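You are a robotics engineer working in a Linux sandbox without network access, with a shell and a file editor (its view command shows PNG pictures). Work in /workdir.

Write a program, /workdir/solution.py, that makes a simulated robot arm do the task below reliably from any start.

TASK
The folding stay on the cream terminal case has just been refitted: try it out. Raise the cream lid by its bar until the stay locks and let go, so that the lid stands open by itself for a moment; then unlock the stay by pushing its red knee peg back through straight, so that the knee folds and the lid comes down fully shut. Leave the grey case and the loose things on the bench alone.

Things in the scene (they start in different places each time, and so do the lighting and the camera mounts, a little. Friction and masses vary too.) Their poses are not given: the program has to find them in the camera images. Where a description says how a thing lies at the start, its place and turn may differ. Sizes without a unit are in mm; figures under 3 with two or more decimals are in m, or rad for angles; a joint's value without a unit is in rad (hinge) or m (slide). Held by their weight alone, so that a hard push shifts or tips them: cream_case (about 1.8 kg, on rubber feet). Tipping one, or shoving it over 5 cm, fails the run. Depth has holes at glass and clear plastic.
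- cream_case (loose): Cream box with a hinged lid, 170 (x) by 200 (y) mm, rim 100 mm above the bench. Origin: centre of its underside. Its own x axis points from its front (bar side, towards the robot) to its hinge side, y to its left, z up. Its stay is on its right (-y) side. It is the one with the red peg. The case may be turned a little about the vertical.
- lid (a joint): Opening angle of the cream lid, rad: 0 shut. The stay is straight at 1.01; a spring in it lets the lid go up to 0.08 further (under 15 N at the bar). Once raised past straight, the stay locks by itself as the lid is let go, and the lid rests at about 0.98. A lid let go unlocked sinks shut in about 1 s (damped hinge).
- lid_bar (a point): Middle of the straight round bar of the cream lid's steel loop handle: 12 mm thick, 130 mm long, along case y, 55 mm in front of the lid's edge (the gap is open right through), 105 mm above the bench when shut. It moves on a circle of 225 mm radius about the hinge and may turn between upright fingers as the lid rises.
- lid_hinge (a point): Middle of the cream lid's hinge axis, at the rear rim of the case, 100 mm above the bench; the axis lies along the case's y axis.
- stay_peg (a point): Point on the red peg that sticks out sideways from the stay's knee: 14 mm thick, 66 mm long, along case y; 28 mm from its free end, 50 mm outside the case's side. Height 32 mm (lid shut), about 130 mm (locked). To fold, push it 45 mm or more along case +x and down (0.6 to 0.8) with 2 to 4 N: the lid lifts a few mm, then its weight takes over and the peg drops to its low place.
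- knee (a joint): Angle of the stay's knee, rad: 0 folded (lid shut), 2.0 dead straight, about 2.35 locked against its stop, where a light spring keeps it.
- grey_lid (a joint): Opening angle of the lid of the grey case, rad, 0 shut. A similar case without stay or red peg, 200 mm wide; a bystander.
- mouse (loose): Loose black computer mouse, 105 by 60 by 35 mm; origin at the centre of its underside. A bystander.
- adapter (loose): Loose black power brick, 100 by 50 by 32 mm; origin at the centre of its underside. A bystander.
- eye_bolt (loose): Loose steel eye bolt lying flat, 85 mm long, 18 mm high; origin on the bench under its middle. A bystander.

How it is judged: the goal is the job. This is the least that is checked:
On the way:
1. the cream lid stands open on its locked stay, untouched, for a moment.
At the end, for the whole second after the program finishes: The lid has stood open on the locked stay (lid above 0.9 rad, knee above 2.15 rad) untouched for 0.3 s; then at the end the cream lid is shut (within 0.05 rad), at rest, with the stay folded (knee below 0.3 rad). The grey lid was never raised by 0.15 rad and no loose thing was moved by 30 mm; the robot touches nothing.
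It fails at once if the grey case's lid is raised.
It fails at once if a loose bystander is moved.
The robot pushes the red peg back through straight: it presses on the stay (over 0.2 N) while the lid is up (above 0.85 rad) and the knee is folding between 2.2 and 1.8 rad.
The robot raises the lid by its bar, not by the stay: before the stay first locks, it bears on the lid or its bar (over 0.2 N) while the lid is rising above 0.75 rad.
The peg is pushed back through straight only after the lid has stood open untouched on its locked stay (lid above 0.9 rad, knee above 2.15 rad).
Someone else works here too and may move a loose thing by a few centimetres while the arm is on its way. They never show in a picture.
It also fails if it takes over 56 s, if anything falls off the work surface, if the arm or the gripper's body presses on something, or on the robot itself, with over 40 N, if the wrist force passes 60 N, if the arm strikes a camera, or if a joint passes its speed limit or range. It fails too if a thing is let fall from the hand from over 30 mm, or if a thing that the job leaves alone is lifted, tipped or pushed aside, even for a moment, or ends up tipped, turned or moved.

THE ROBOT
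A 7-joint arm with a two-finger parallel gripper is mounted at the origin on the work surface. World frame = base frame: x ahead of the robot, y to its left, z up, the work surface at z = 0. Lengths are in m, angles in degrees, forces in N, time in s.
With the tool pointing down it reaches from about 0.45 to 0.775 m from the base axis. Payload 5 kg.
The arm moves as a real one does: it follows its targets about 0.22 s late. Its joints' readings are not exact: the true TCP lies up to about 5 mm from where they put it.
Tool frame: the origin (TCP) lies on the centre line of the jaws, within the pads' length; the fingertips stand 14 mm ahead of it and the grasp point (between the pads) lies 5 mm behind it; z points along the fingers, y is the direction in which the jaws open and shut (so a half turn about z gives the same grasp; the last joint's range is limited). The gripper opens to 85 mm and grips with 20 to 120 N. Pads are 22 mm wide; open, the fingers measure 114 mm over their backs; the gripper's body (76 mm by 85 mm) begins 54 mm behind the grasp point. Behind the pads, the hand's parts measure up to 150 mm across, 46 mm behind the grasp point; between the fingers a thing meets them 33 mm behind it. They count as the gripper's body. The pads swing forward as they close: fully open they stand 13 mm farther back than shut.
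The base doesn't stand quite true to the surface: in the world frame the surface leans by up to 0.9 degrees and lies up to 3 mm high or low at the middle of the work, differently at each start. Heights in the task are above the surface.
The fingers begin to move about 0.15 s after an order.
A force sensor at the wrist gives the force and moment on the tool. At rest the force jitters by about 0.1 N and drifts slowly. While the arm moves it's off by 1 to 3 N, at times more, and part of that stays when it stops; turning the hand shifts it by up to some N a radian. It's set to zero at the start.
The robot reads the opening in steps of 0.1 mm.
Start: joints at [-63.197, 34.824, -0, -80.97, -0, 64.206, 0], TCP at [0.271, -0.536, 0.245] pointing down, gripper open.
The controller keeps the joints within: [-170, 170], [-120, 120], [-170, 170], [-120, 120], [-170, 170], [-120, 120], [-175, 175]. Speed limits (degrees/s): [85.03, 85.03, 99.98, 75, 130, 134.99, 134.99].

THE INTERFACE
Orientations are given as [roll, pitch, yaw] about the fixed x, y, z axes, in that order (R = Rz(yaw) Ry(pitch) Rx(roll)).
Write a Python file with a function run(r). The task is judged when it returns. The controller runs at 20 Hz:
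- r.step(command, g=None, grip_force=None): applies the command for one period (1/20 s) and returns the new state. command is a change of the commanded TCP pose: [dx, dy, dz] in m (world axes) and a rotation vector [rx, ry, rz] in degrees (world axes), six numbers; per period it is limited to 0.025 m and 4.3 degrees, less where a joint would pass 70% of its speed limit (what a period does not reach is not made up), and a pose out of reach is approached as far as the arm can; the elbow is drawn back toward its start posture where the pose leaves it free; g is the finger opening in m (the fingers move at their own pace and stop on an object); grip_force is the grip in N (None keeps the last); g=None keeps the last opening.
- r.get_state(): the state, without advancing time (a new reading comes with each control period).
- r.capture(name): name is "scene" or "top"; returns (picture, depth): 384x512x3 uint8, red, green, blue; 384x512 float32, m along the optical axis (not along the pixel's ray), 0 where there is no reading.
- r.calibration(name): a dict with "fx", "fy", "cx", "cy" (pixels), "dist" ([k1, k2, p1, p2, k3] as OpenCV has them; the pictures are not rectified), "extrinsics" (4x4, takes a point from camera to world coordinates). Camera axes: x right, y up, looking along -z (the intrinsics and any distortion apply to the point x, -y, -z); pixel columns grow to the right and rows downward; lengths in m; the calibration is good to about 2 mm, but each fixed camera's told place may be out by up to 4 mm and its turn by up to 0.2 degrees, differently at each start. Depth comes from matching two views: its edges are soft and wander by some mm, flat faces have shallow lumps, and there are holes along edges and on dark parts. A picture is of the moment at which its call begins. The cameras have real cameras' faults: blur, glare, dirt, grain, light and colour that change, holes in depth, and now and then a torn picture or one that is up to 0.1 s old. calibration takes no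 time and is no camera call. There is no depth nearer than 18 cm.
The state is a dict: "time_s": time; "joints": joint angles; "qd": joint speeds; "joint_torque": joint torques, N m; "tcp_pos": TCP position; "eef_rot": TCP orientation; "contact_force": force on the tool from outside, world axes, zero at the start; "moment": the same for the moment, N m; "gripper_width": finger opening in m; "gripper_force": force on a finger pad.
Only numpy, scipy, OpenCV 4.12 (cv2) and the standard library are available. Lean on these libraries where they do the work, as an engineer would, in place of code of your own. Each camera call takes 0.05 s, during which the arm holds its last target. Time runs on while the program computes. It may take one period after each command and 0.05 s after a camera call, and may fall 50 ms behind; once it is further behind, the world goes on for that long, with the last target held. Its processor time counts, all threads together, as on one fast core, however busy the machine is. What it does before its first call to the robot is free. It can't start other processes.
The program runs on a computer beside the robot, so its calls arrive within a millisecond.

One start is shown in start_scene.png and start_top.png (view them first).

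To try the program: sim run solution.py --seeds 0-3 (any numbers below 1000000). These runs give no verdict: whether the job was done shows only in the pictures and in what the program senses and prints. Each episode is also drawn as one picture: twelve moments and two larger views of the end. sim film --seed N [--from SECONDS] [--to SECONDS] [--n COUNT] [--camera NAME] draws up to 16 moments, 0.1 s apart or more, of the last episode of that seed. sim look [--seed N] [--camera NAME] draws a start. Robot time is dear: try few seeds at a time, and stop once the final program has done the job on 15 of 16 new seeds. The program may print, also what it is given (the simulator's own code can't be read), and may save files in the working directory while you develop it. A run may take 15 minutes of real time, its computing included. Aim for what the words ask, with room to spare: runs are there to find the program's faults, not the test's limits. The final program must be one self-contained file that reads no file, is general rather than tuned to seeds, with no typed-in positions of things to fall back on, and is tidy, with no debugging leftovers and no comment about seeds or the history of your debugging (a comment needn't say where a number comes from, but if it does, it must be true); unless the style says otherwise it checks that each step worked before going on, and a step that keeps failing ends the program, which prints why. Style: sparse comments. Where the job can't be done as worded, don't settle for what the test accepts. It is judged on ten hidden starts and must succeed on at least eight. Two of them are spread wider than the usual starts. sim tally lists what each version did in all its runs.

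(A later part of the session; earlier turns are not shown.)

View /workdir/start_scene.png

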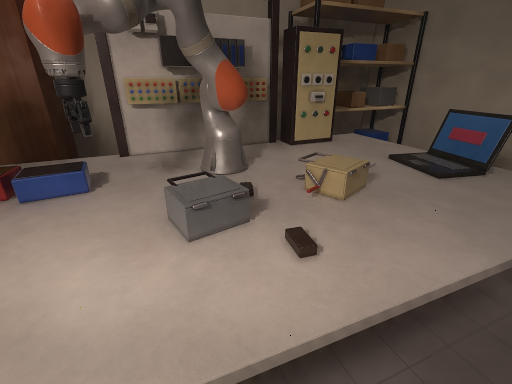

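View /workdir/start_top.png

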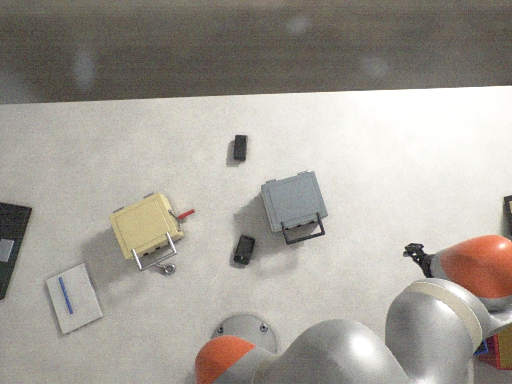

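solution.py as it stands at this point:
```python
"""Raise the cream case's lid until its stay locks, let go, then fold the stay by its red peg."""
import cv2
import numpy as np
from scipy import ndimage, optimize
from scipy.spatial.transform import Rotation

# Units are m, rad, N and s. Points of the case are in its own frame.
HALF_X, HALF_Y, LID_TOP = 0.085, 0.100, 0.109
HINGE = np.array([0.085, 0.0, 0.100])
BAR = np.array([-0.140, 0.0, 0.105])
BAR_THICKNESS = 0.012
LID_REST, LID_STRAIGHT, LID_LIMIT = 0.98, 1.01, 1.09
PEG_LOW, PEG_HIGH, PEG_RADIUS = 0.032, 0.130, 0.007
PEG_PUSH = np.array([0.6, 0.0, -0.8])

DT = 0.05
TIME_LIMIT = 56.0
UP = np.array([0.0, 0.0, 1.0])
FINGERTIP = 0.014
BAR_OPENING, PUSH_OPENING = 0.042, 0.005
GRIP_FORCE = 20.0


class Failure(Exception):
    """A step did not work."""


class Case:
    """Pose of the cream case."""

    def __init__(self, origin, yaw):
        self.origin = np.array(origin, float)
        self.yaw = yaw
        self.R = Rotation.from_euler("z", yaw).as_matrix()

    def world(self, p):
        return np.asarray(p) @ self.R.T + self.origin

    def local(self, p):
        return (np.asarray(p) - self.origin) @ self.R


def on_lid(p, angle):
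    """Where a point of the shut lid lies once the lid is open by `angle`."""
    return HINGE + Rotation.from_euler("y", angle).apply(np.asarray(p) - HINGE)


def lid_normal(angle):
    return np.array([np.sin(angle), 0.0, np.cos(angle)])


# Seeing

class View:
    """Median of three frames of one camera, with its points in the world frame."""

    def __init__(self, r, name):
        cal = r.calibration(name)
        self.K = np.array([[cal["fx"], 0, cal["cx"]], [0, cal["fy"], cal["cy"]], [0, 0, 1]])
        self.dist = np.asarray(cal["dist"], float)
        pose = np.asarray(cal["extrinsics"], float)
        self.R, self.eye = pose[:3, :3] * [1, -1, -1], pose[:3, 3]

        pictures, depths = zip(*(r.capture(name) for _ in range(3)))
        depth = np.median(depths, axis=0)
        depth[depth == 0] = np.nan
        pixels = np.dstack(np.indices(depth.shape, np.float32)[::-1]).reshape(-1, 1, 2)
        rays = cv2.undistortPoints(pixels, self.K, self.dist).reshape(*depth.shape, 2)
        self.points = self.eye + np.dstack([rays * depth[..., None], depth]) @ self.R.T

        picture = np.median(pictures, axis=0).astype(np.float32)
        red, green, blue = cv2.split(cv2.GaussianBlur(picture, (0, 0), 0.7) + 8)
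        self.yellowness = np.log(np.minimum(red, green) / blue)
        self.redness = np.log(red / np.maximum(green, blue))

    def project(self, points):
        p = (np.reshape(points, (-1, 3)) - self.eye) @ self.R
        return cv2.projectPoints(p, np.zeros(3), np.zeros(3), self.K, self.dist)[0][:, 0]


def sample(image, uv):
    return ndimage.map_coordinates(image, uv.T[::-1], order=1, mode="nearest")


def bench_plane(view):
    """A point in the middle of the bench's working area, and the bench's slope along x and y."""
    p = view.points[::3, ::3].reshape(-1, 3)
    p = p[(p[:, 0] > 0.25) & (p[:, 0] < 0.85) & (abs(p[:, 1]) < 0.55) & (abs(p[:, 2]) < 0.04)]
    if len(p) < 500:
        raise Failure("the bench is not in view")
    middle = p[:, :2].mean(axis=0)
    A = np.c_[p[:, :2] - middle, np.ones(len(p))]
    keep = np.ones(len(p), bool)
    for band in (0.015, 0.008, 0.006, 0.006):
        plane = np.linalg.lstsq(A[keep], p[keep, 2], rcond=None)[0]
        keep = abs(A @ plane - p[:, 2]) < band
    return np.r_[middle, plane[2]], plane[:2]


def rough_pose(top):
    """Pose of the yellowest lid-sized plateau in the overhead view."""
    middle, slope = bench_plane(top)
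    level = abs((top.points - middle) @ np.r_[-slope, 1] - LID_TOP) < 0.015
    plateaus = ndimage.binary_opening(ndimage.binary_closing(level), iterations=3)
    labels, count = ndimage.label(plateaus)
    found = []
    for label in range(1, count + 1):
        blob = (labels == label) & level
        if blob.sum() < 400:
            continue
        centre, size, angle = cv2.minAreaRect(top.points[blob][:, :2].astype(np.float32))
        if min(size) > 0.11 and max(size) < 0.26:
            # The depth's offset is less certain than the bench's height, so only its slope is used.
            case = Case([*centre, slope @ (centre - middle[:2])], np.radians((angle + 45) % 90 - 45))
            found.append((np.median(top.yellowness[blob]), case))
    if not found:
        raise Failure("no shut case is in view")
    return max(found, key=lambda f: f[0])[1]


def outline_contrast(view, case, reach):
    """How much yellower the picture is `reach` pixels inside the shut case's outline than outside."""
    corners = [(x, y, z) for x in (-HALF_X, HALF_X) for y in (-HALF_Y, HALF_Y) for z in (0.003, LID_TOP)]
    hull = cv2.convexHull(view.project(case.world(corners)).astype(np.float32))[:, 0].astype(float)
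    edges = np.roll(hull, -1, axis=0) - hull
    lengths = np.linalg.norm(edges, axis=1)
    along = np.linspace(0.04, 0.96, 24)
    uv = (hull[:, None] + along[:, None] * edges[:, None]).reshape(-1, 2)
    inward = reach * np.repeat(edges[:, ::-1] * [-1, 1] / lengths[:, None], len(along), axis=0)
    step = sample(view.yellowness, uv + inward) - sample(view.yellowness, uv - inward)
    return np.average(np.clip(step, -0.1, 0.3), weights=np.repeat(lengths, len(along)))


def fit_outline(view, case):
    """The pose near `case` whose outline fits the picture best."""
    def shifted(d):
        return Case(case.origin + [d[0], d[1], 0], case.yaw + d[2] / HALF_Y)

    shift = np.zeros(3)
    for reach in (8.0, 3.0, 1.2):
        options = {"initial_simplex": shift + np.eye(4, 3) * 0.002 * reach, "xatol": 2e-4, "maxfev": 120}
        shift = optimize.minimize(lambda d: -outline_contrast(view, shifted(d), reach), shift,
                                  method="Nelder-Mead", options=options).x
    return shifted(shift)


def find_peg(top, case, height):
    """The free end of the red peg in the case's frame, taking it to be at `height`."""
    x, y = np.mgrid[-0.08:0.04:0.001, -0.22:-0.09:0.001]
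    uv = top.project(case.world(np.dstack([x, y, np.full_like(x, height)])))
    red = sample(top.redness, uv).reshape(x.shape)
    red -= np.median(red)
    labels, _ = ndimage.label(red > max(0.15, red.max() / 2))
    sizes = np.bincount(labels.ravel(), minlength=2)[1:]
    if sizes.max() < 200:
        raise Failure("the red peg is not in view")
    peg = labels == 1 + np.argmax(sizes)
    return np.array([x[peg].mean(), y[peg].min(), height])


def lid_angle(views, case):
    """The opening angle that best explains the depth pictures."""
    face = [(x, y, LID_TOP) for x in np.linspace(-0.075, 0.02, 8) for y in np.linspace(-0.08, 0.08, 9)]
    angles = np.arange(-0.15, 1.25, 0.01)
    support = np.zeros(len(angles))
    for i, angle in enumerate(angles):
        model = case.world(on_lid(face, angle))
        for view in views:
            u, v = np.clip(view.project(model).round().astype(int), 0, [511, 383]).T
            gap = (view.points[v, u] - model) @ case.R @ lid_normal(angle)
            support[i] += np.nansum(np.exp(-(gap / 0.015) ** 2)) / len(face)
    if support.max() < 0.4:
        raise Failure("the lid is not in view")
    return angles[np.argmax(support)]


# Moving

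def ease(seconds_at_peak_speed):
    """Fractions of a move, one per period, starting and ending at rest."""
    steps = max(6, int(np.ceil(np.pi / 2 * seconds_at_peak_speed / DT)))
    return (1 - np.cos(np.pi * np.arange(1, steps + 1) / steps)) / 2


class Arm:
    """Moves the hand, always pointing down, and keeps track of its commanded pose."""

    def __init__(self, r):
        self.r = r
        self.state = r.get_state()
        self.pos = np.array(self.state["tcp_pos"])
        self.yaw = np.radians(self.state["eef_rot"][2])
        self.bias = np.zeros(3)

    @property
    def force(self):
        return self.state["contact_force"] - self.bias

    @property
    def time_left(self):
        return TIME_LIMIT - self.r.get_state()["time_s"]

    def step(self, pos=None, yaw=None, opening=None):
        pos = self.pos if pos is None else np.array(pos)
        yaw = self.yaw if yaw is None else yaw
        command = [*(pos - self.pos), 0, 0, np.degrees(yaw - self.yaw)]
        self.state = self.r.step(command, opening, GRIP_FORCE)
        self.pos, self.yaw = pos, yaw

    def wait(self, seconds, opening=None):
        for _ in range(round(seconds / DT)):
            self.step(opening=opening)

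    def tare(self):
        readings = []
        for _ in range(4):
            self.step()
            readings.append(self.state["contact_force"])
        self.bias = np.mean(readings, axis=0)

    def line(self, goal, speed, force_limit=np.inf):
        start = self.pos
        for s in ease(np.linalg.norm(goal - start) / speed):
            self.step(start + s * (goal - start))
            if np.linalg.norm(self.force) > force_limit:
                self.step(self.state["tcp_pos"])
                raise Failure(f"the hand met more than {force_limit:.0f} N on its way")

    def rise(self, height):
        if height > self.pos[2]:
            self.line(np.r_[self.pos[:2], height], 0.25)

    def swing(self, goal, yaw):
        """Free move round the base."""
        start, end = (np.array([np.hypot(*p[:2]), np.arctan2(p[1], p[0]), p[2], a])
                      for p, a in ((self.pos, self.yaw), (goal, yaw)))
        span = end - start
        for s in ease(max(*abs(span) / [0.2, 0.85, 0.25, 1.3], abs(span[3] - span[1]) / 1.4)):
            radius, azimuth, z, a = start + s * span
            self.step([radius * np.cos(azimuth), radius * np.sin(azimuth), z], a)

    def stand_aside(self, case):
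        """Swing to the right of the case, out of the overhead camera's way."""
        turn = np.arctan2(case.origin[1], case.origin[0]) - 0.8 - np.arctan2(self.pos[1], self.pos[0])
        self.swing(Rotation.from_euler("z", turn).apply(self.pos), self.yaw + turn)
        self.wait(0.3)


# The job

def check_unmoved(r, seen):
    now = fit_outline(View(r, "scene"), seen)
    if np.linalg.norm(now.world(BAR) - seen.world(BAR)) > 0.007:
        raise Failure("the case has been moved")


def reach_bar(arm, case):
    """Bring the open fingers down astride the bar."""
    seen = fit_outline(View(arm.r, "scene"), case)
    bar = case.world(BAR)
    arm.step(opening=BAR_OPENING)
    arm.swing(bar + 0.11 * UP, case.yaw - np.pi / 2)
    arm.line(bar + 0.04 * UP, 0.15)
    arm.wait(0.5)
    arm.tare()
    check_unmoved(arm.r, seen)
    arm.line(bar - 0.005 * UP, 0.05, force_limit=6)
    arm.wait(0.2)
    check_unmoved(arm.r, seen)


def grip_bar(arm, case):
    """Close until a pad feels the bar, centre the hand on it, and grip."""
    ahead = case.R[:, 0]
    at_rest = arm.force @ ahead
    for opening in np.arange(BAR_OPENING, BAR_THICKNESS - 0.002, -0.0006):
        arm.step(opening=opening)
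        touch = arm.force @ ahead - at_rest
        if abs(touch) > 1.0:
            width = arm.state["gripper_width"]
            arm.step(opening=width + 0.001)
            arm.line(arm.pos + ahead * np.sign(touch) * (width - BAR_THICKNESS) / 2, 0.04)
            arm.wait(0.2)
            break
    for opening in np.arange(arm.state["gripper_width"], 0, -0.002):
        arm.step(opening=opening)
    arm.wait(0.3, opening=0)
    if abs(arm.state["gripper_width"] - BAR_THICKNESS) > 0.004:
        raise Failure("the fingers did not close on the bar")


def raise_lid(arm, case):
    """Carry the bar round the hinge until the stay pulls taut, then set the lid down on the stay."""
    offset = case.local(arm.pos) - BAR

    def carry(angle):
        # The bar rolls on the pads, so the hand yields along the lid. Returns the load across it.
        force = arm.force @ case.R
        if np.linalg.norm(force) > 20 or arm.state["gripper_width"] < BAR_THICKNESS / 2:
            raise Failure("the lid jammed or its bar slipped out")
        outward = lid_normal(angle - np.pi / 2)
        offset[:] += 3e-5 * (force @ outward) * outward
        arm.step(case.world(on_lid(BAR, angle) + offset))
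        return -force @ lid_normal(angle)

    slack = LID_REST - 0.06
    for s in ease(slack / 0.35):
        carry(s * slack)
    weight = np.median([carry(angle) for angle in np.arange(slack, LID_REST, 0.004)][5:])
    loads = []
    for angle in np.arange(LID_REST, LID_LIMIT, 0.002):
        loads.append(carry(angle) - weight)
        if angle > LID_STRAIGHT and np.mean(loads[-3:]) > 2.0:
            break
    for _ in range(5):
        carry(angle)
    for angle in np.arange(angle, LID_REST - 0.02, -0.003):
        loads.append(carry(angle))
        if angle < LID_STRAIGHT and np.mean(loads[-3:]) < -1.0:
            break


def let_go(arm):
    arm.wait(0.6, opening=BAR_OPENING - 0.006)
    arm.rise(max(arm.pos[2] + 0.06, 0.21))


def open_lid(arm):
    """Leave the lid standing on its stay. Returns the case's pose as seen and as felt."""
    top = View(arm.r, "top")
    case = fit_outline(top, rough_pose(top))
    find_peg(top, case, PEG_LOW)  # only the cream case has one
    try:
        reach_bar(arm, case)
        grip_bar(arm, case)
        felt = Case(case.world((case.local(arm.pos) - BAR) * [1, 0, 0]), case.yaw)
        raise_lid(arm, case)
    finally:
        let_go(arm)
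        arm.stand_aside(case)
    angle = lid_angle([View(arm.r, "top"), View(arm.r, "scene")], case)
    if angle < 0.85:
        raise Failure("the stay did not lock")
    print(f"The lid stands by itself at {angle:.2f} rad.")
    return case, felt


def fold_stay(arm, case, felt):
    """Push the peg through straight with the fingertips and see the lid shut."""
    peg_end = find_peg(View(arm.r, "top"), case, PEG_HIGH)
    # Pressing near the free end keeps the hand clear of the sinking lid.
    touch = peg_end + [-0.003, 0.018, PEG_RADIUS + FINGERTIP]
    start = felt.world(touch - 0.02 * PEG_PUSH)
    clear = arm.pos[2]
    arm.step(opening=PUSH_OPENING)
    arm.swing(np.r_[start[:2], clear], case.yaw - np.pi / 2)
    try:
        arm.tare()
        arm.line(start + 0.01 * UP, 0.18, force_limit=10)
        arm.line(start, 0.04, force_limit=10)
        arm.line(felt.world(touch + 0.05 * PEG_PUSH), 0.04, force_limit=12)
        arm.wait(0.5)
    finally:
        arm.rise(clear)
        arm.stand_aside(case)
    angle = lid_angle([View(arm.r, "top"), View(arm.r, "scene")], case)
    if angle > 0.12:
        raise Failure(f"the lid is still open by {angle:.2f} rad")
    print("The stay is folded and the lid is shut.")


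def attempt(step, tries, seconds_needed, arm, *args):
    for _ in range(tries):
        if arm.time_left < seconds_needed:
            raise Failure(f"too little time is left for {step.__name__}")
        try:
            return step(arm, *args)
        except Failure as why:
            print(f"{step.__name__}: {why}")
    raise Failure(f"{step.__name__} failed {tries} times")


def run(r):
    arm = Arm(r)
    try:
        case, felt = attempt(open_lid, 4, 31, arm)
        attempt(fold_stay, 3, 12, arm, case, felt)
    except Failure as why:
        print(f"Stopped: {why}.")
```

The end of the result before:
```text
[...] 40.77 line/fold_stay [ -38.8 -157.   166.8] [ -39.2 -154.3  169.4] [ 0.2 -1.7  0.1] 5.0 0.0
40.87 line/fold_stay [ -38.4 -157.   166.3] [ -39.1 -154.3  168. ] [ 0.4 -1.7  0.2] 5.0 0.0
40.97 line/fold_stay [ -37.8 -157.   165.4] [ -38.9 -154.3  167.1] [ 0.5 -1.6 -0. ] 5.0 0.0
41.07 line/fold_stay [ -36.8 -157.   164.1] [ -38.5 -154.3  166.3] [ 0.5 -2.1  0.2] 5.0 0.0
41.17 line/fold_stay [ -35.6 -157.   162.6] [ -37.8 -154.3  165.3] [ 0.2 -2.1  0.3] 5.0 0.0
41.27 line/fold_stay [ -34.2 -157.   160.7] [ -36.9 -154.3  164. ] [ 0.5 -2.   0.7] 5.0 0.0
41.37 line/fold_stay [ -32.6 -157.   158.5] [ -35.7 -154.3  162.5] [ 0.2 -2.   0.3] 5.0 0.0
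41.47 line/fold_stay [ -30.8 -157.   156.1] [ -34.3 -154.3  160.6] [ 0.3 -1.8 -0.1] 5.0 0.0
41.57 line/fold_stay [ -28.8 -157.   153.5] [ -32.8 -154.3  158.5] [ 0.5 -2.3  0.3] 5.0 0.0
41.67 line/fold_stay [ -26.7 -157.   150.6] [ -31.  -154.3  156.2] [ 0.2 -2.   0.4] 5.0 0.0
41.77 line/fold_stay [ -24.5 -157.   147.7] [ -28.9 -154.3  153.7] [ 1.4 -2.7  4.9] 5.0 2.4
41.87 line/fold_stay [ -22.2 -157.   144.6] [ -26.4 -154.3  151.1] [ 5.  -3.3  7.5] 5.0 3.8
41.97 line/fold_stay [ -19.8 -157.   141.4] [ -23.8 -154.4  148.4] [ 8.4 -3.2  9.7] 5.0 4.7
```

```bash
cd /workdir; python3 - <<'E'
s=open('solution.py').read()
def rep(a,b):
    global s
    assert s.count(a)==1,a
    s=s.replace(a,b)
def between(a,b,new):
    global s
    i=s.index(a);j=s.index(b,i);s=s[:i]+new+s[j:]
rep("PEG_PUSH = np.array([0.6, 0.0, -0.8])\n","PEG_PUSH = np.array([0.6, 0.0, -0.8])\nPEG_ARM, PEG_TRAVEL = 0.073, 0.046\n")
rep("GRIP_FORCE = 20.0\n","GRIP_FORCE = 20.0\nYIELD = 3e-5  # m per N and period\n")
rep('''def lid_normal(angle):
    return np.array([np.sin(angle), 0.0, np.cos(angle)])''','''def leaning(angle):
    """The case's up direction, leant towards its hinge side by `angle`."""
    return np.array([np.sin(angle), 0.0, np.cos(angle)])''')
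between("    def tare(self):","    def line(",'''    def settle(self):
        """Come to rest in free air, zero the force, and forget any motion that was not made."""
        self.wait(0.45)
        readings = []
        for _ in range(4):
            self.step()
            readings.append(self.state["contact_force"])
        self.bias = np.mean(readings, axis=0)
        self.pos = np.array(self.state["tcp_pos"])

''')
rep('''        for s in ease(max(*abs(span) / [0.2, 0.85, 0.25, 1.3], abs(span[3] - span[1]) / 1.4)):
''','''        path = np.linalg.norm(span[:3] * [1, max(start[0], end[0]), 1])
        wrist_turn = abs(span[3] - span[1])
        for s in ease(max(*abs(span) / [0.2, 0.85, 0.25, 1.3], path / 0.48, wrist_turn / 1.4)):
''')
rep("    arm.wait(0.5)\n    arm.tare()\n","    arm.settle()\n")
rep("-0.0006)","-0.0005)")
between("    def carry(angle):","def let_go",'''    def carry(angle):
        # The bar rolls on the pads, so the hand yields in the lid's plane. Returns the load across it.
        force = arm.force @ case.R
        if np.linalg.norm(force) > 20 or arm.state["gripper_width"] < BAR_THICKNESS / 2:
            raise Failure("the lid jammed or its bar slipped out")
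        load = -force @ leaning(angle)
        offset[:] += YIELD * (force + load * leaning(angle))
        arm.step(case.world(on_lid(BAR, angle) + offset))
        return load

    slack = LID_STRAIGHT - 0.07
    for s in ease(slack / 0.35):
        carry(s * slack)
    loads = [carry(angle) for angle in np.arange(slack, LID_STRAIGHT, 0.004)]
    weight = np.median(loads[-10:])
    for angle in np.arange(LID_STRAIGHT, LID_LIMIT, 0.002):
        loads.append(carry(angle))
        if angle > LID_STRAIGHT + 0.04 and np.mean(loads[-5:]) > weight + 1.2:
            break
    for _ in range(5):
        carry(angle)
    for angle in np.arange(angle, LID_STRAIGHT - 0.005, -0.003):
        if carry(angle) < -1.0:
            break


''')
between("def fold_stay","def attempt",'''def push_peg(arm, case):
    """Feel for the peg, then follow it round the stay's lower pivot."""
    for _ in range(45):
        arm.step(arm.pos + 0.0008 * case.R @ PEG_PUSH)
        if -arm.force @ case.R @ PEG_PUSH > 1.2 or arm.force[2] > 2.0:
            break
    # A path steeper than the peg's own wedges it along its link, so this one stays a little flatter.
    stride = 0.0012
    for travel in np.arange(0, PEG_TRAVEL, stride):
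        link = 0.68 + travel / PEG_ARM
        force = arm.force @ case.R
        if np.linalg.norm(force) > 14:
            raise Failure("the peg does not give way")
        give = YIELD * (force @ leaning(link)) * leaning(link)
        arm.step(arm.pos + case.R @ (stride * leaning(link + np.pi / 2) + give))
    arm.wait(0.4)


def fold_stay(arm, case, felt):
    """Push the peg through straight with the fingertips and see the lid shut."""
    peg_end = find_peg(View(arm.r, "top"), case, PEG_HIGH)
    # Pressing near the free end keeps the hand clear of the sinking lid.
    touch = peg_end + [-0.002, 0.018, PEG_RADIUS + FINGERTIP]
    start = felt.world(touch - 0.02 * PEG_PUSH)
    clear = arm.pos[2]
    arm.step(opening=PUSH_OPENING)
    arm.swing(np.r_[start[:2], clear], case.yaw - np.pi / 2)
    try:
        arm.wait(0.2)
        arm.line(start, 0.18, force_limit=10)
        arm.settle()
        push_peg(arm, case)
    finally:
        arm.rise(clear)
        arm.stand_aside(case)
    angle = lid_angle([View(arm.r, "top"), View(arm.r, "scene")], case)
    if angle > 0.12:
        raise Failure(f"the lid is still open by {angle:.2f} rad")
    print("The stay is folded and the lid is shut.")


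''')
rep("LID_REST, LID_STRAIGHT, LID_LIMIT = 0.98, 1.01, 1.09","LID_STRAIGHT, LID_LIMIT = 1.01, 1.09")
s=s.replace("lid_normal","leaning")
open('solution.py','w').write(s)
E
sed -i 's/lid_normal/leaning/g' dbg_tail.py
cat solution.py dbg_tail.py > dbg.py; sim run dbg.py --seeds 4-5; for f in 3206018 3183145; do awk '/carry/&&NR%4==0&&/a=(0.9[3-9]|1\.)/ || /push_peg/&&NR%2==0 || /wait.let_go/&&NR%3==0' data/$f.log; done
```

```text
seed 4: ran (32.1 s)
  peaks (forces smoothed over 0.04 s; joint_speed as a share of its limit): {'wrist_N': 7.37, 'joint_speed': 0.51}
  printed:
      fit [0.  6.2] -2.3 q=0.20;peg [ -16.2 -177.    32. ]
    case [582.1 122.1  -1. ] -14.8
      fit [-8.8  2.9] 0.8 q=0.20;  fit [ 0.1 -0.2] 0.1 q=0.20;  fit [-0. -0.] 0.1 q=0.20;lid 1.01
    The lid stands by itself at 1.01 rad.
    peg [ -19.7 -177.   130. ]
    lid 0.00
    The stay is folded and the lid is shut.
    id 3206018
seed 5: ran (31.88 s, 0.13 s of it while the program computed)
  peaks (forces smoothed over 0.04 s; joint_speed as a share of its limit): {'wrist_N': 6.81, 'joint_speed': 0.56}
  printed:
      fit [1.6 2.8] -0.3 q=0.23;peg [ -18.1 -174.    32. ]
    case [ 570.6 -219.1   -2.8] -19.8
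      fit [ 4.5 -2.5] 0.5 q=0.23;  fit [-1.1 -1.1] 0.5 q=0.22;  fit [ 0.6 -0.7] 0.1 q=0.22;lid 1.02
    The lid stands by itself at 1.02 rad.
    peg [ -22.1 -176.   130. ]
    lid 0.01
    The stay is folded and the lid is shut.
    id 3183145
seed 4 drawn, picture: /workdir/pics/film_10_4.png
seed 5 drawn, picture: /workdir/pics/film_10_5.png
2 run
14.40 carry/raise_lid [-42.5   0.6 281. ] [-45.9   0.6 278.4] [-1.7 -0.1 -1.4] 11.1 19.5 a=0.935 rad -0.1 tan 2.2 off [ 2.1  0.6 -3. ]
14.60 carry/raise_lid [-41.6   0.6 281.7] [-43.1   0.6 280.5] [-2.5 -0.3 -0.1] 11.1 19.5 a=0.940 rad 1.4 tan 2.1 off [ 2.1  0.6 -2.9]
14.80 carry/raise_lid [-39.4   0.6 283.3] [-41.8   0.6 281.5] [-1.4 -0.  -1.8] 11.1 19.4 a=0.952 rad -0.7 tan 2.2 off [ 2.   0.6 -2.9]
15.00 carry/raise_lid [-36.4   0.6 285.3] [-39.6   0.6 283.1] [-2.1 -0.1 -1.2] 11.1 19.5 a=0.968 rad 0.2 tan 2.4 off [ 2.   0.6 -2.9]
15.20 carry/raise_lid [-33.5   0.6 287.4] [-36.8   0.6 285.1] [-3.2 -0.2  1.1] 11.1 19.7 a=0.984 rad 2.7 tan 2.0 off [ 1.9  0.6 -2.8]
15.40 carry/raise_lid [-30.6   0.6 289.5] [-33.9   0.6 287.2] [-2.6  0.1  0. ] 11.1 19.5 a=1.000 rad 1.5 tan 2.2 off [ 1.8  0.6 -2.5]
15.60 carry/raise_lid [-28.4   0.6 291. ] [-30.9   0.6 289.3] [-1.5  0.6 -1. ] 11.1 19.4 a=1.012 rad -0.0 tan 1.8 off [ 1.7  0.6 -2.4]
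15.80 carry/raise_lid [-26.8   0.7 291.9] [-28.7   0.7 290.7] [-1.4  0.4 -1.3] 11.1 19.5 a=1.020 rad -0.4 tan 1.9 off [ 1.7  0.7 -2.4]
16.00 carry/raise_lid [-25.2   0.7 292.9] [-27.    0.7 291.8] [-2.  -0.4 -0.1] 11.1 19.6 a=1.028 rad 0.9 tan 1.7 off [ 1.7  0.7 -2.4]
16.20 carry/raise_lid [-23.7   0.7 293.9] [-25.5   0.7 292.7] [-2.  -0.2 -0.3] 11.1 19.6 a=1.036 rad 0.8 tan 1.8 off [ 1.6  0.7 -2.3]
16.40 carry/raise_lid [-22.2   0.6 294.8] [-24.1   0.7 293.6] [-2.8  0.2 -2.3] 11.1 19.4 a=1.044 rad -0.6 tan 3.6 off [ 1.6  0.6 -2.2]
16.60 carry/raise_lid [-20.6   0.7 295.6] [-22.5   0.7 294.5] [-2.9  0.4 -1.8] 11.1 19.5 a=1.052 rad -0.1 tan 3.4 off [ 1.6  0.7 -2.2]
16.80 carry/raise_lid [-20.7   0.7 295.7] [-21.3   0.7 295.3] [-3.6  0.1 -0.5] 11.1 19.6 a=1.052 rad 1.3 tan 3.4 off [ 1.6  0.7 -2.2]
17.00 carry/raise_lid [-21.9   0.7 295.2] [-21.    0.7 295.5] [-2.8  0.1 -2.1] 11.1 19.5 a=1.046 rad -0.4 tan 3.5 off [ 1.5  0.7 -2.1]
17.20 carry/raise_lid [-24.2   0.8 293.7] [-22.3   0.8 294.8] [-2.1  1.2 -2.7] 11.1 19.4 a=1.034 rad -1.3 tan 3.2 off [ 1.6  0.8 -2.2]
17.40 carry/raise_lid [-26.5   0.9 292.3] [-24.3   0.8 293.6] [-2.1  0.4 -1.2] 11.1 19.6 a=1.022 rad 0.0 tan 2.4 off [ 1.6  0.9 -2.3]
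17.60 carry/raise_lid [-28.8   0.9 290.9] [-26.6   0.9 292.2] [-2.1 -0.5 -0.6] 11.1 19.6 a=1.010 rad 0.6 tan 2.1 off [ 1.6  0.9 -2.3]
17.70 wait/let_go [-29.4   0.9 290.6] [-27.7   0.9 291.5] [-1.7 -0.3 -1.1] 11.1 19.6
17.85 wait/let_go [-29.4   0.9 290.6] [-28.9   0.9 290.8] [-0.4  0.   0.2] 17.1 0.0
18.00 wait/let_go [-29.4   0.9 290.6] [-29.3   0.9 290.7] [-0.1  0.1  0.1] 35.8 0.0
18.15 wait/let_go [-29.4   0.9 290.6] [-29.4   0.9 290.6] [0.1 0.1 0.3] 36.1 0.0
24.65 push_peg/fold_stay [ -28.4 -159.   165.7] [ -29.4 -159.   166.9] [-0.1  0.1  0.1] 5.0 0.0
24.75 push_peg/fold_stay [ -27.5 -159.   164.4] [ -29.  -159.   166.5] [ 0.1  0.  -0. ] 5.0 0.0
24.85 push_peg/fold_stay [ -26.5 -159.   163.1] [ -28.3 -159.   165.5] [0.1 0.  0.2] 5.0 0.0
24.95 push_peg/fold_stay [ -25.6 -159.   161.9] [ -27.5 -159.   164.4] [-0.2 -0.2 -0.2] 5.0 0.0
25.05 push_peg/fold_stay [ -24.6 -159.   160.6] [ -26.6 -159.   163.2] [ 0.1 -0.1 -0.3] 5.0 0.0
25.15 push_peg/fold_stay [ -23.6 -159.   159.3] [ -25.6 -159.   161.9] [-0.   0.1 -0. ] 5.0 0.0
25.25 push_peg/fold_stay [ -22.7 -159.   158. ] [ -24.7 -159.   160.7] [-0.3 -0.  -0.3] 5.0 0.0
25.35 push_peg/fold_stay [ -21.7 -159.   156.7] [ -23.7 -159.   159.4] [ 0.1 -0.6  2.9] 5.0 1.5
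25.45 push_peg/fold_stay [ -19.8 -159.   155.3] [ -22.5 -159.   158.2] [ 1.2 -0.7  4.2] 5.0 2.2
25.55 push_peg/fold_stay [ -17.8 -159.   154. ] [ -21.1 -159.   157. ] [ 1.9 -1.1  4.3] 5.0 2.2
25.65 push_peg/fold_stay [ -15.9 -159.   152.5] [ -19.5 -159.   155.6] [ 1.4 -0.6  3. ] 5.0 1.6
25.75 push_peg/fold_stay [ -14.1 -159.   150.9] [ -17.8 -159.   154.1] [ 0.1 -0.5  1.8] 5.0 0.9
25.85 push_peg/fold_stay [ -12.4 -159.   149.2] [ -16.1 -159.   152.6] [-0.3 -0.4  0.8] 5.0 0.3
25.95 push_peg/fold_stay [ -10.8 -159.   147.4] [ -14.3 -159.   151. ] [-0.4 -0.1  0.8] 5.0 0.3
26.05 push_peg/fold_stay [  -9.3 -159.   145.5] [ -12.6 -159.   149.3] [-0.3  0.2  0.4] 5.0 0.2
26.15 push_peg/fold_stay [  -7.8 -159.   143.6] [ -11.  -159.   147.5] [0.1 0.4 0.5] 5.0 0.1
26.25 push_peg/fold_stay [  -6.4 -159.   141.7] [  -9.4 -159.   145.6] [ 0.1  0.1 -0.1] 5.0 0.0
26.35 push_peg/fold_stay [  -5.1 -159.   139.7] [  -8.  -159.   143.7] [-0.4  0.2 -0.4] 5.0 0.0
26.45 push_peg/fold_stay [  -3.9 -159.   137.6] [  -6.6 -159.   141.8] [-0.4 -0.1 -0.1] 5.0 0.0
26.55 push_peg/fold_stay [  -2.7 -159.   135.5] [  -5.2 -159.   139.8] [-0.2 -0.2  0.1] 5.0 0.0
26.65 push_peg/fold_stay [  -1.6 -159.   133.4] [  -4.  -159.   137.8] [ 0.  -0.  -0.1] 5.0 0.0
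26.75 push_peg/fold_stay [  -0.5 -159.   131.3] [  -2.8 -159.   135.7] [-0.  0. -0.] 5.0 0.0
26.85 push_peg/fold_stay [   0.5 -159.   129.1] [  -1.7 -159.   133.6] [-0.1  0.2 -0.2] 5.0 0.0
26.95 push_peg/fold_stay [   1.4 -159.   126.8] [  -0.6 -159.   131.4] [-0.2  0.   0. ] 5.0 0.0
27.05 push_peg/fold_stay [   2.2 -159.   124.6] [   0.3 -159.   129.2] [-0.3  0.   0.3] 5.0 0.0
27.15 push_peg/fold_stay [   3.  -159.   122.3] [   1.3 -159.   127. ] [-0.2  0.4  0.2] 5.0 0.0
27.25 push_peg/fold_stay [   3.7 -159.   120. ] [   2.1 -159.   124.7] [0.2 0.1 0.3] 5.0 0.0
27.35 wait/push_peg [   4.  -159.   118.9] [   2.9 -159.   122.5] [0.4 0.2 0.5] 5.0 0.0
27.45 wait/push_peg [   4.  -159.   118.9] [   3.4 -159.   120.5] [ 0.2 -0.3 -0.2] 5.0 0.0
27.55 wait/push_peg [   4.  -159.   118.9] [   3.7 -159.   119.5] [ 0.1 -0.   0.2] 5.0 0.0
27.65 wait/push_peg [   4.  -159.   118.9] [   3.9 -159.   119.1] [-0.1 -0.1 -0.1] 5.0 0.0
13.47 carry/raise_lid [-43.7  -3.  281.8] [-46.6  -2.9 279.5] [-2.1 -0.5  0. ] 11.1 19.5 a=0.937 rad 1.2 tan 1.7 off [ 0.5 -3.  -2.5]
13.67 carry/raise_lid [-43.2  -3.  282.3] [-44.3  -3.  281.3] [-1.4 -0.3 -1.1] 11.1 19.4 a=0.940 rad -0.1 tan 1.7 off [ 0.4 -3.  -2.4]
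13.87 carry/raise_lid [-40.2  -3.  284.2] [-43.   -3.  282.4] [-1.2 -0.2 -1.3] 11.1 19.5 a=0.956 rad -0.3 tan 1.8 off [ 0.5 -3.  -2.5]
14.07 carry/raise_lid [-37.2  -3.  286.3] [-40.5  -3.1 284.1] [-3.4 -0.6  1.6] 11.1 19.7 a=0.972 rad 3.2 tan 1.9 off [ 0.4 -3.  -2.4]
14.27 carry/raise_lid [-34.5  -3.1 288.6] [-37.6  -3.1 286.1] [-2.8 -0.5  1. ] 11.1 19.7 a=0.988 rad 2.4 tan 1.8 off [ 0.2 -3.1 -2.1]
14.47 carry/raise_lid [-31.5  -3.2 290.6] [-34.7  -3.2 288.3] [-1.  -0.9 -1.4] 11.1 19.5 a=1.004 rad -0.7 tan 1.6 off [ 0.1 -3.2 -1.9]
14.67 carry/raise_lid [-29.5  -3.3 291.6] [-31.8  -3.2 290.2] [-1.1 -0.5 -1. ] 11.1 19.5 a=1.014 rad -0.3 tan 1.5 off [ 0.2 -3.3 -2. ]
14.87 carry/raise_lid [-28.   -3.3 292.6] [-29.9  -3.3 291.5] [-2.6 -0.3  2. ] 11.1 19.7 a=1.022 rad 3.1 tan 1.1 off [ 0.1 -3.3 -1.9]
15.07 carry/raise_lid [-26.6  -3.3 293.8] [-28.3  -3.3 292.5] [-2.7 -0.1  1.6] 11.1 19.7 a=1.030 rad 2.7 tan 1.5 off [-0.  -3.3 -1.7]
15.27 carry/raise_lid [-25.   -3.3 294.7] [-26.7  -3.3 293.6] [ 0.7 -0.1 -2.1] 11.1 19.4 a=1.038 rad -2.2 tan 0.4 off [-0.  -3.3 -1.6]
15.47 carry/raise_lid [-23.3  -3.3 295.3] [-25.3  -3.3 294.4] [-2.7  0.  -2.1] 11.1 19.6 a=1.046 rad -0.5 tan 3.4 off [ 0.1 -3.3 -1.9]
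15.67 carry/raise_lid [-22.2  -3.3 296.2] [-23.8  -3.4 295.2] [-4.5 -0.4  2.1] 11.1 19.9 a=1.052 rad 4.0 tan 2.9 off [-0.  -3.3 -1.7]
15.87 carry/raise_lid [-22.4  -3.4 296.5] [-22.8  -3.4 295.9] [-2.8 -0.2 -1.3] 11.1 19.6 a=1.052 rad 0.3 tan 3.1 off [-0.2 -3.4 -1.4]
16.07 carry/raise_lid [-24.1  -3.4 295.4] [-22.8  -3.4 296. ] [-0.8 -0.  -4.5] 11.1 19.4 a=1.043 rad -3.5 tan 2.9 off [-0.1 -3.4 -1.5]
16.27 carry/raise_lid [-26.3  -3.4 293.7] [-24.3  -3.4 295.1] [-1.2  0.2 -2.5] 11.1 19.6 a=1.031 rad -1.5 tan 2.3 off [ 0.1 -3.4 -1.8]
16.47 carry/raise_lid [-28.6  -3.4 292.4] [-26.5  -3.4 293.7] [-2.7  0.6  1.4] 11.1 19.9 a=1.019 rad 2.6 tan 1.6 off [ 0.  -3.4 -1.8]
16.67 carry/raise_lid [-31.1  -3.3 291.3] [-28.7  -3.3 292.4] [-1.5  0.7 -0.8] 11.1 19.7 a=1.007 rad 0.2 tan 1.7 off [-0.1 -3.3 -1.6]
16.72 wait/let_go [-31.1  -3.3 291.3] [-29.3  -3.3 292.1] [-0.8  0.6 -1.8] 11.1 19.7
16.87 wait/let_go [-31.1  -3.3 291.3] [-30.6  -3.3 291.4] [-0.5 -0.3  0.6] 17.1 0.0
17.02 wait/let_go [-31.1  -3.3 291.3] [-30.9  -3.3 291.3] [-0.1  0.   0.6] 35.8 0.0
17.17 wait/let_go [-31.1  -3.3 291.3] [-31.1  -3.3 291.2] [ 0.1 -0.1  0.5] 36.1 0.0
23.72 push_peg/fold_stay [ -31.7 -158.   165.7] [ -32.6 -158.   166.9] [-0.2 -0.2 -0. ] 5.0 0.0
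23.82 push_peg/fold_stay [ -30.7 -158.   164.4] [ -32.2 -158.   166.5] [-0.1 -0.2 -0.3] 5.0 0.0
23.92 push_peg/fold_stay [ -29.7 -158.   163.1] [ -31.5 -158.   165.6] [-0.1 -0.  -0. ] 5.0 0.0
24.02 push_peg/fold_stay [ -28.8 -158.   161.9] [ -30.7 -158.   164.4] [-0.1 -0.4 -0. ] 5.0 0.0
24.12 push_peg/fold_stay [ -27.8 -158.   160.6] [ -29.8 -158.   163.2] [ 0.1 -0.6 -0.2] 5.0 0.0
24.22 push_peg/fold_stay [ -26.9 -158.   159.3] [ -28.8 -158.   161.9] [-0.3 -0.2 -0. ] 5.0 0.0
24.32 push_peg/fold_stay [ -25.9 -158.   158. ] [ -27.9 -158.   160.7] [-0.1 -0.1 -0.4] 5.0 0.0
24.42 push_peg/fold_stay [ -24.9 -158.   156.7] [ -26.9 -158.   159.4] [ 0.1 -0.1 -0.4] 5.0 0.0
24.52 push_peg/fold_stay [ -24.  -158.   155.5] [ -26.  -158.   158.1] [-0.2 -0.4 -0.5] 5.0 0.0
24.62 push_peg/fold_stay [ -23.  -158.   154.2] [ -25.  -158.   156.8] [-0.  -0.2 -0.6] 5.0 0.0
24.72 push_peg/fold_stay [ -22.1 -158.   152.9] [ -24.  -158.   155.6] [-0.   0.1 -0.2] 5.0 0.0
24.82 push_peg/fold_stay [ -21.1 -158.   151.6] [ -23.1 -158.   154.3] [ 0.4 -0.1 -0.3] 5.0 0.0
24.92 push_peg/fold_stay [ -19.6 -158.   150.3] [ -22.  -158.   153.1] [0.6 0.1 2.8] 5.0 1.6
25.02 push_peg/fold_stay [ -17.7 -158.   148.9] [ -20.8 -158.   151.9] [1.5 0.1 4.1] 5.0 2.0
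25.12 push_peg/fold_stay [ -15.8 -158.   147.4] [ -19.2 -158.   150.5] [1.7 0.3 3.8] 5.0 1.8
25.22 push_peg/fold_stay [ -13.9 -158.   145.9] [ -17.6 -158.   149.1] [1. 0. 2.] 5.0 1.1
25.32 push_peg/fold_stay [ -12.2 -158.   144.2] [ -15.8 -158.   147.6] [-0.4  0.2  0.7] 5.0 0.5
25.42 push_peg/fold_stay [ -10.5 -158.   142.5] [ -14.1 -158.   146. ] [-0.8  0.1  0.6] 5.0 0.3
25.52 push_peg/fold_stay [  -9.  -158.   140.6] [ -12.4 -158.   144.3] [-0.5  0.1  0.2] 5.0 0.2
25.62 push_peg/fold_stay [  -7.5 -158.   138.7] [ -10.7 -158.   142.5] [-0.5 -0.   0.4] 5.0 0.2
25.72 push_peg/fold_stay [  -6.1 -158.   136.8] [  -9.2 -158.   140.7] [0.2 0.3 0.4] 5.0 0.1
25.82 push_peg/fold_stay [  -4.7 -158.   134.8] [  -7.7 -158.   138.8] [-0.3 -0.2 -0.1] 5.0 0.1
25.92 push_peg/fold_stay [  -3.4 -158.   132.8] [  -6.2 -158.   136.9] [-0.2 -0.1 -0.3] 5.0 0.0
26.02 push_peg/fold_stay [  -2.2 -158.   130.7] [  -4.9 -158.   135. ] [ 0.1  0.  -0.3] 5.0 0.0
26.12 push_peg/fold_stay [  -1.1 -158.   128.6] [  -3.6 -158.   132.9] [ 0.1 -0.1 -0. ] 5.0 0.0
26.22 push_peg/fold_stay [   0.  -158.   126.5] [  -2.4 -158.   130.9] [0.  0.3 0. ] 5.0 0.0
26.32 push_peg/fold_stay [   1.  -158.   124.3] [  -1.2 -158.   128.8] [-0.   0.  -0.3] 5.0 0.0
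26.42 push_peg/fold_stay [   2.  -158.   122.1] [  -0.1 -158.   126.6] [ 0.4  0.2 -0.5] 5.0 0.0
26.52 push_peg/fold_stay [   2.9 -158.   119.9] [   0.9 -158.   124.5] [-0.1  0.3 -0.1] 5.0 0.0
26.62 push_peg/fold_stay [   3.7 -158.   117.6] [   1.9 -158.   122.3] [-0.   0.1 -0.4] 5.0 0.0
26.72 push_peg/fold_stay [   4.4 -158.   115.3] [   2.7 -158.   120. ] [ 0.1 -0.2 -0.1] 5.0 0.0
26.82 push_peg/fold_stay [   5. -158.  113.] [   3.6 -158.   117.8] [-0.5 -0.3  0. ] 5.0 0.0
26.92 wait/push_peg [   5. -158.  113.] [   4.3 -158.   115.6] [-0.   0.4 -0.3] 5.0 0.0
27.02 wait/push_peg [   5. -158.  113.] [   4.7 -158.   114.1] [ 0.3  0.2 -0.6] 5.0 0.0
27.12 wait/push_peg [   5. -158.  113.] [   4.9 -158.   113.4] [ 0.1 -0.1 -0.3] 5.0 0.0
27.22 wait/push_peg [   5. -158.  113.] [   5.  -158.   113.2] [ 0.2  0.1 -0.2] 5.0 0.0
```

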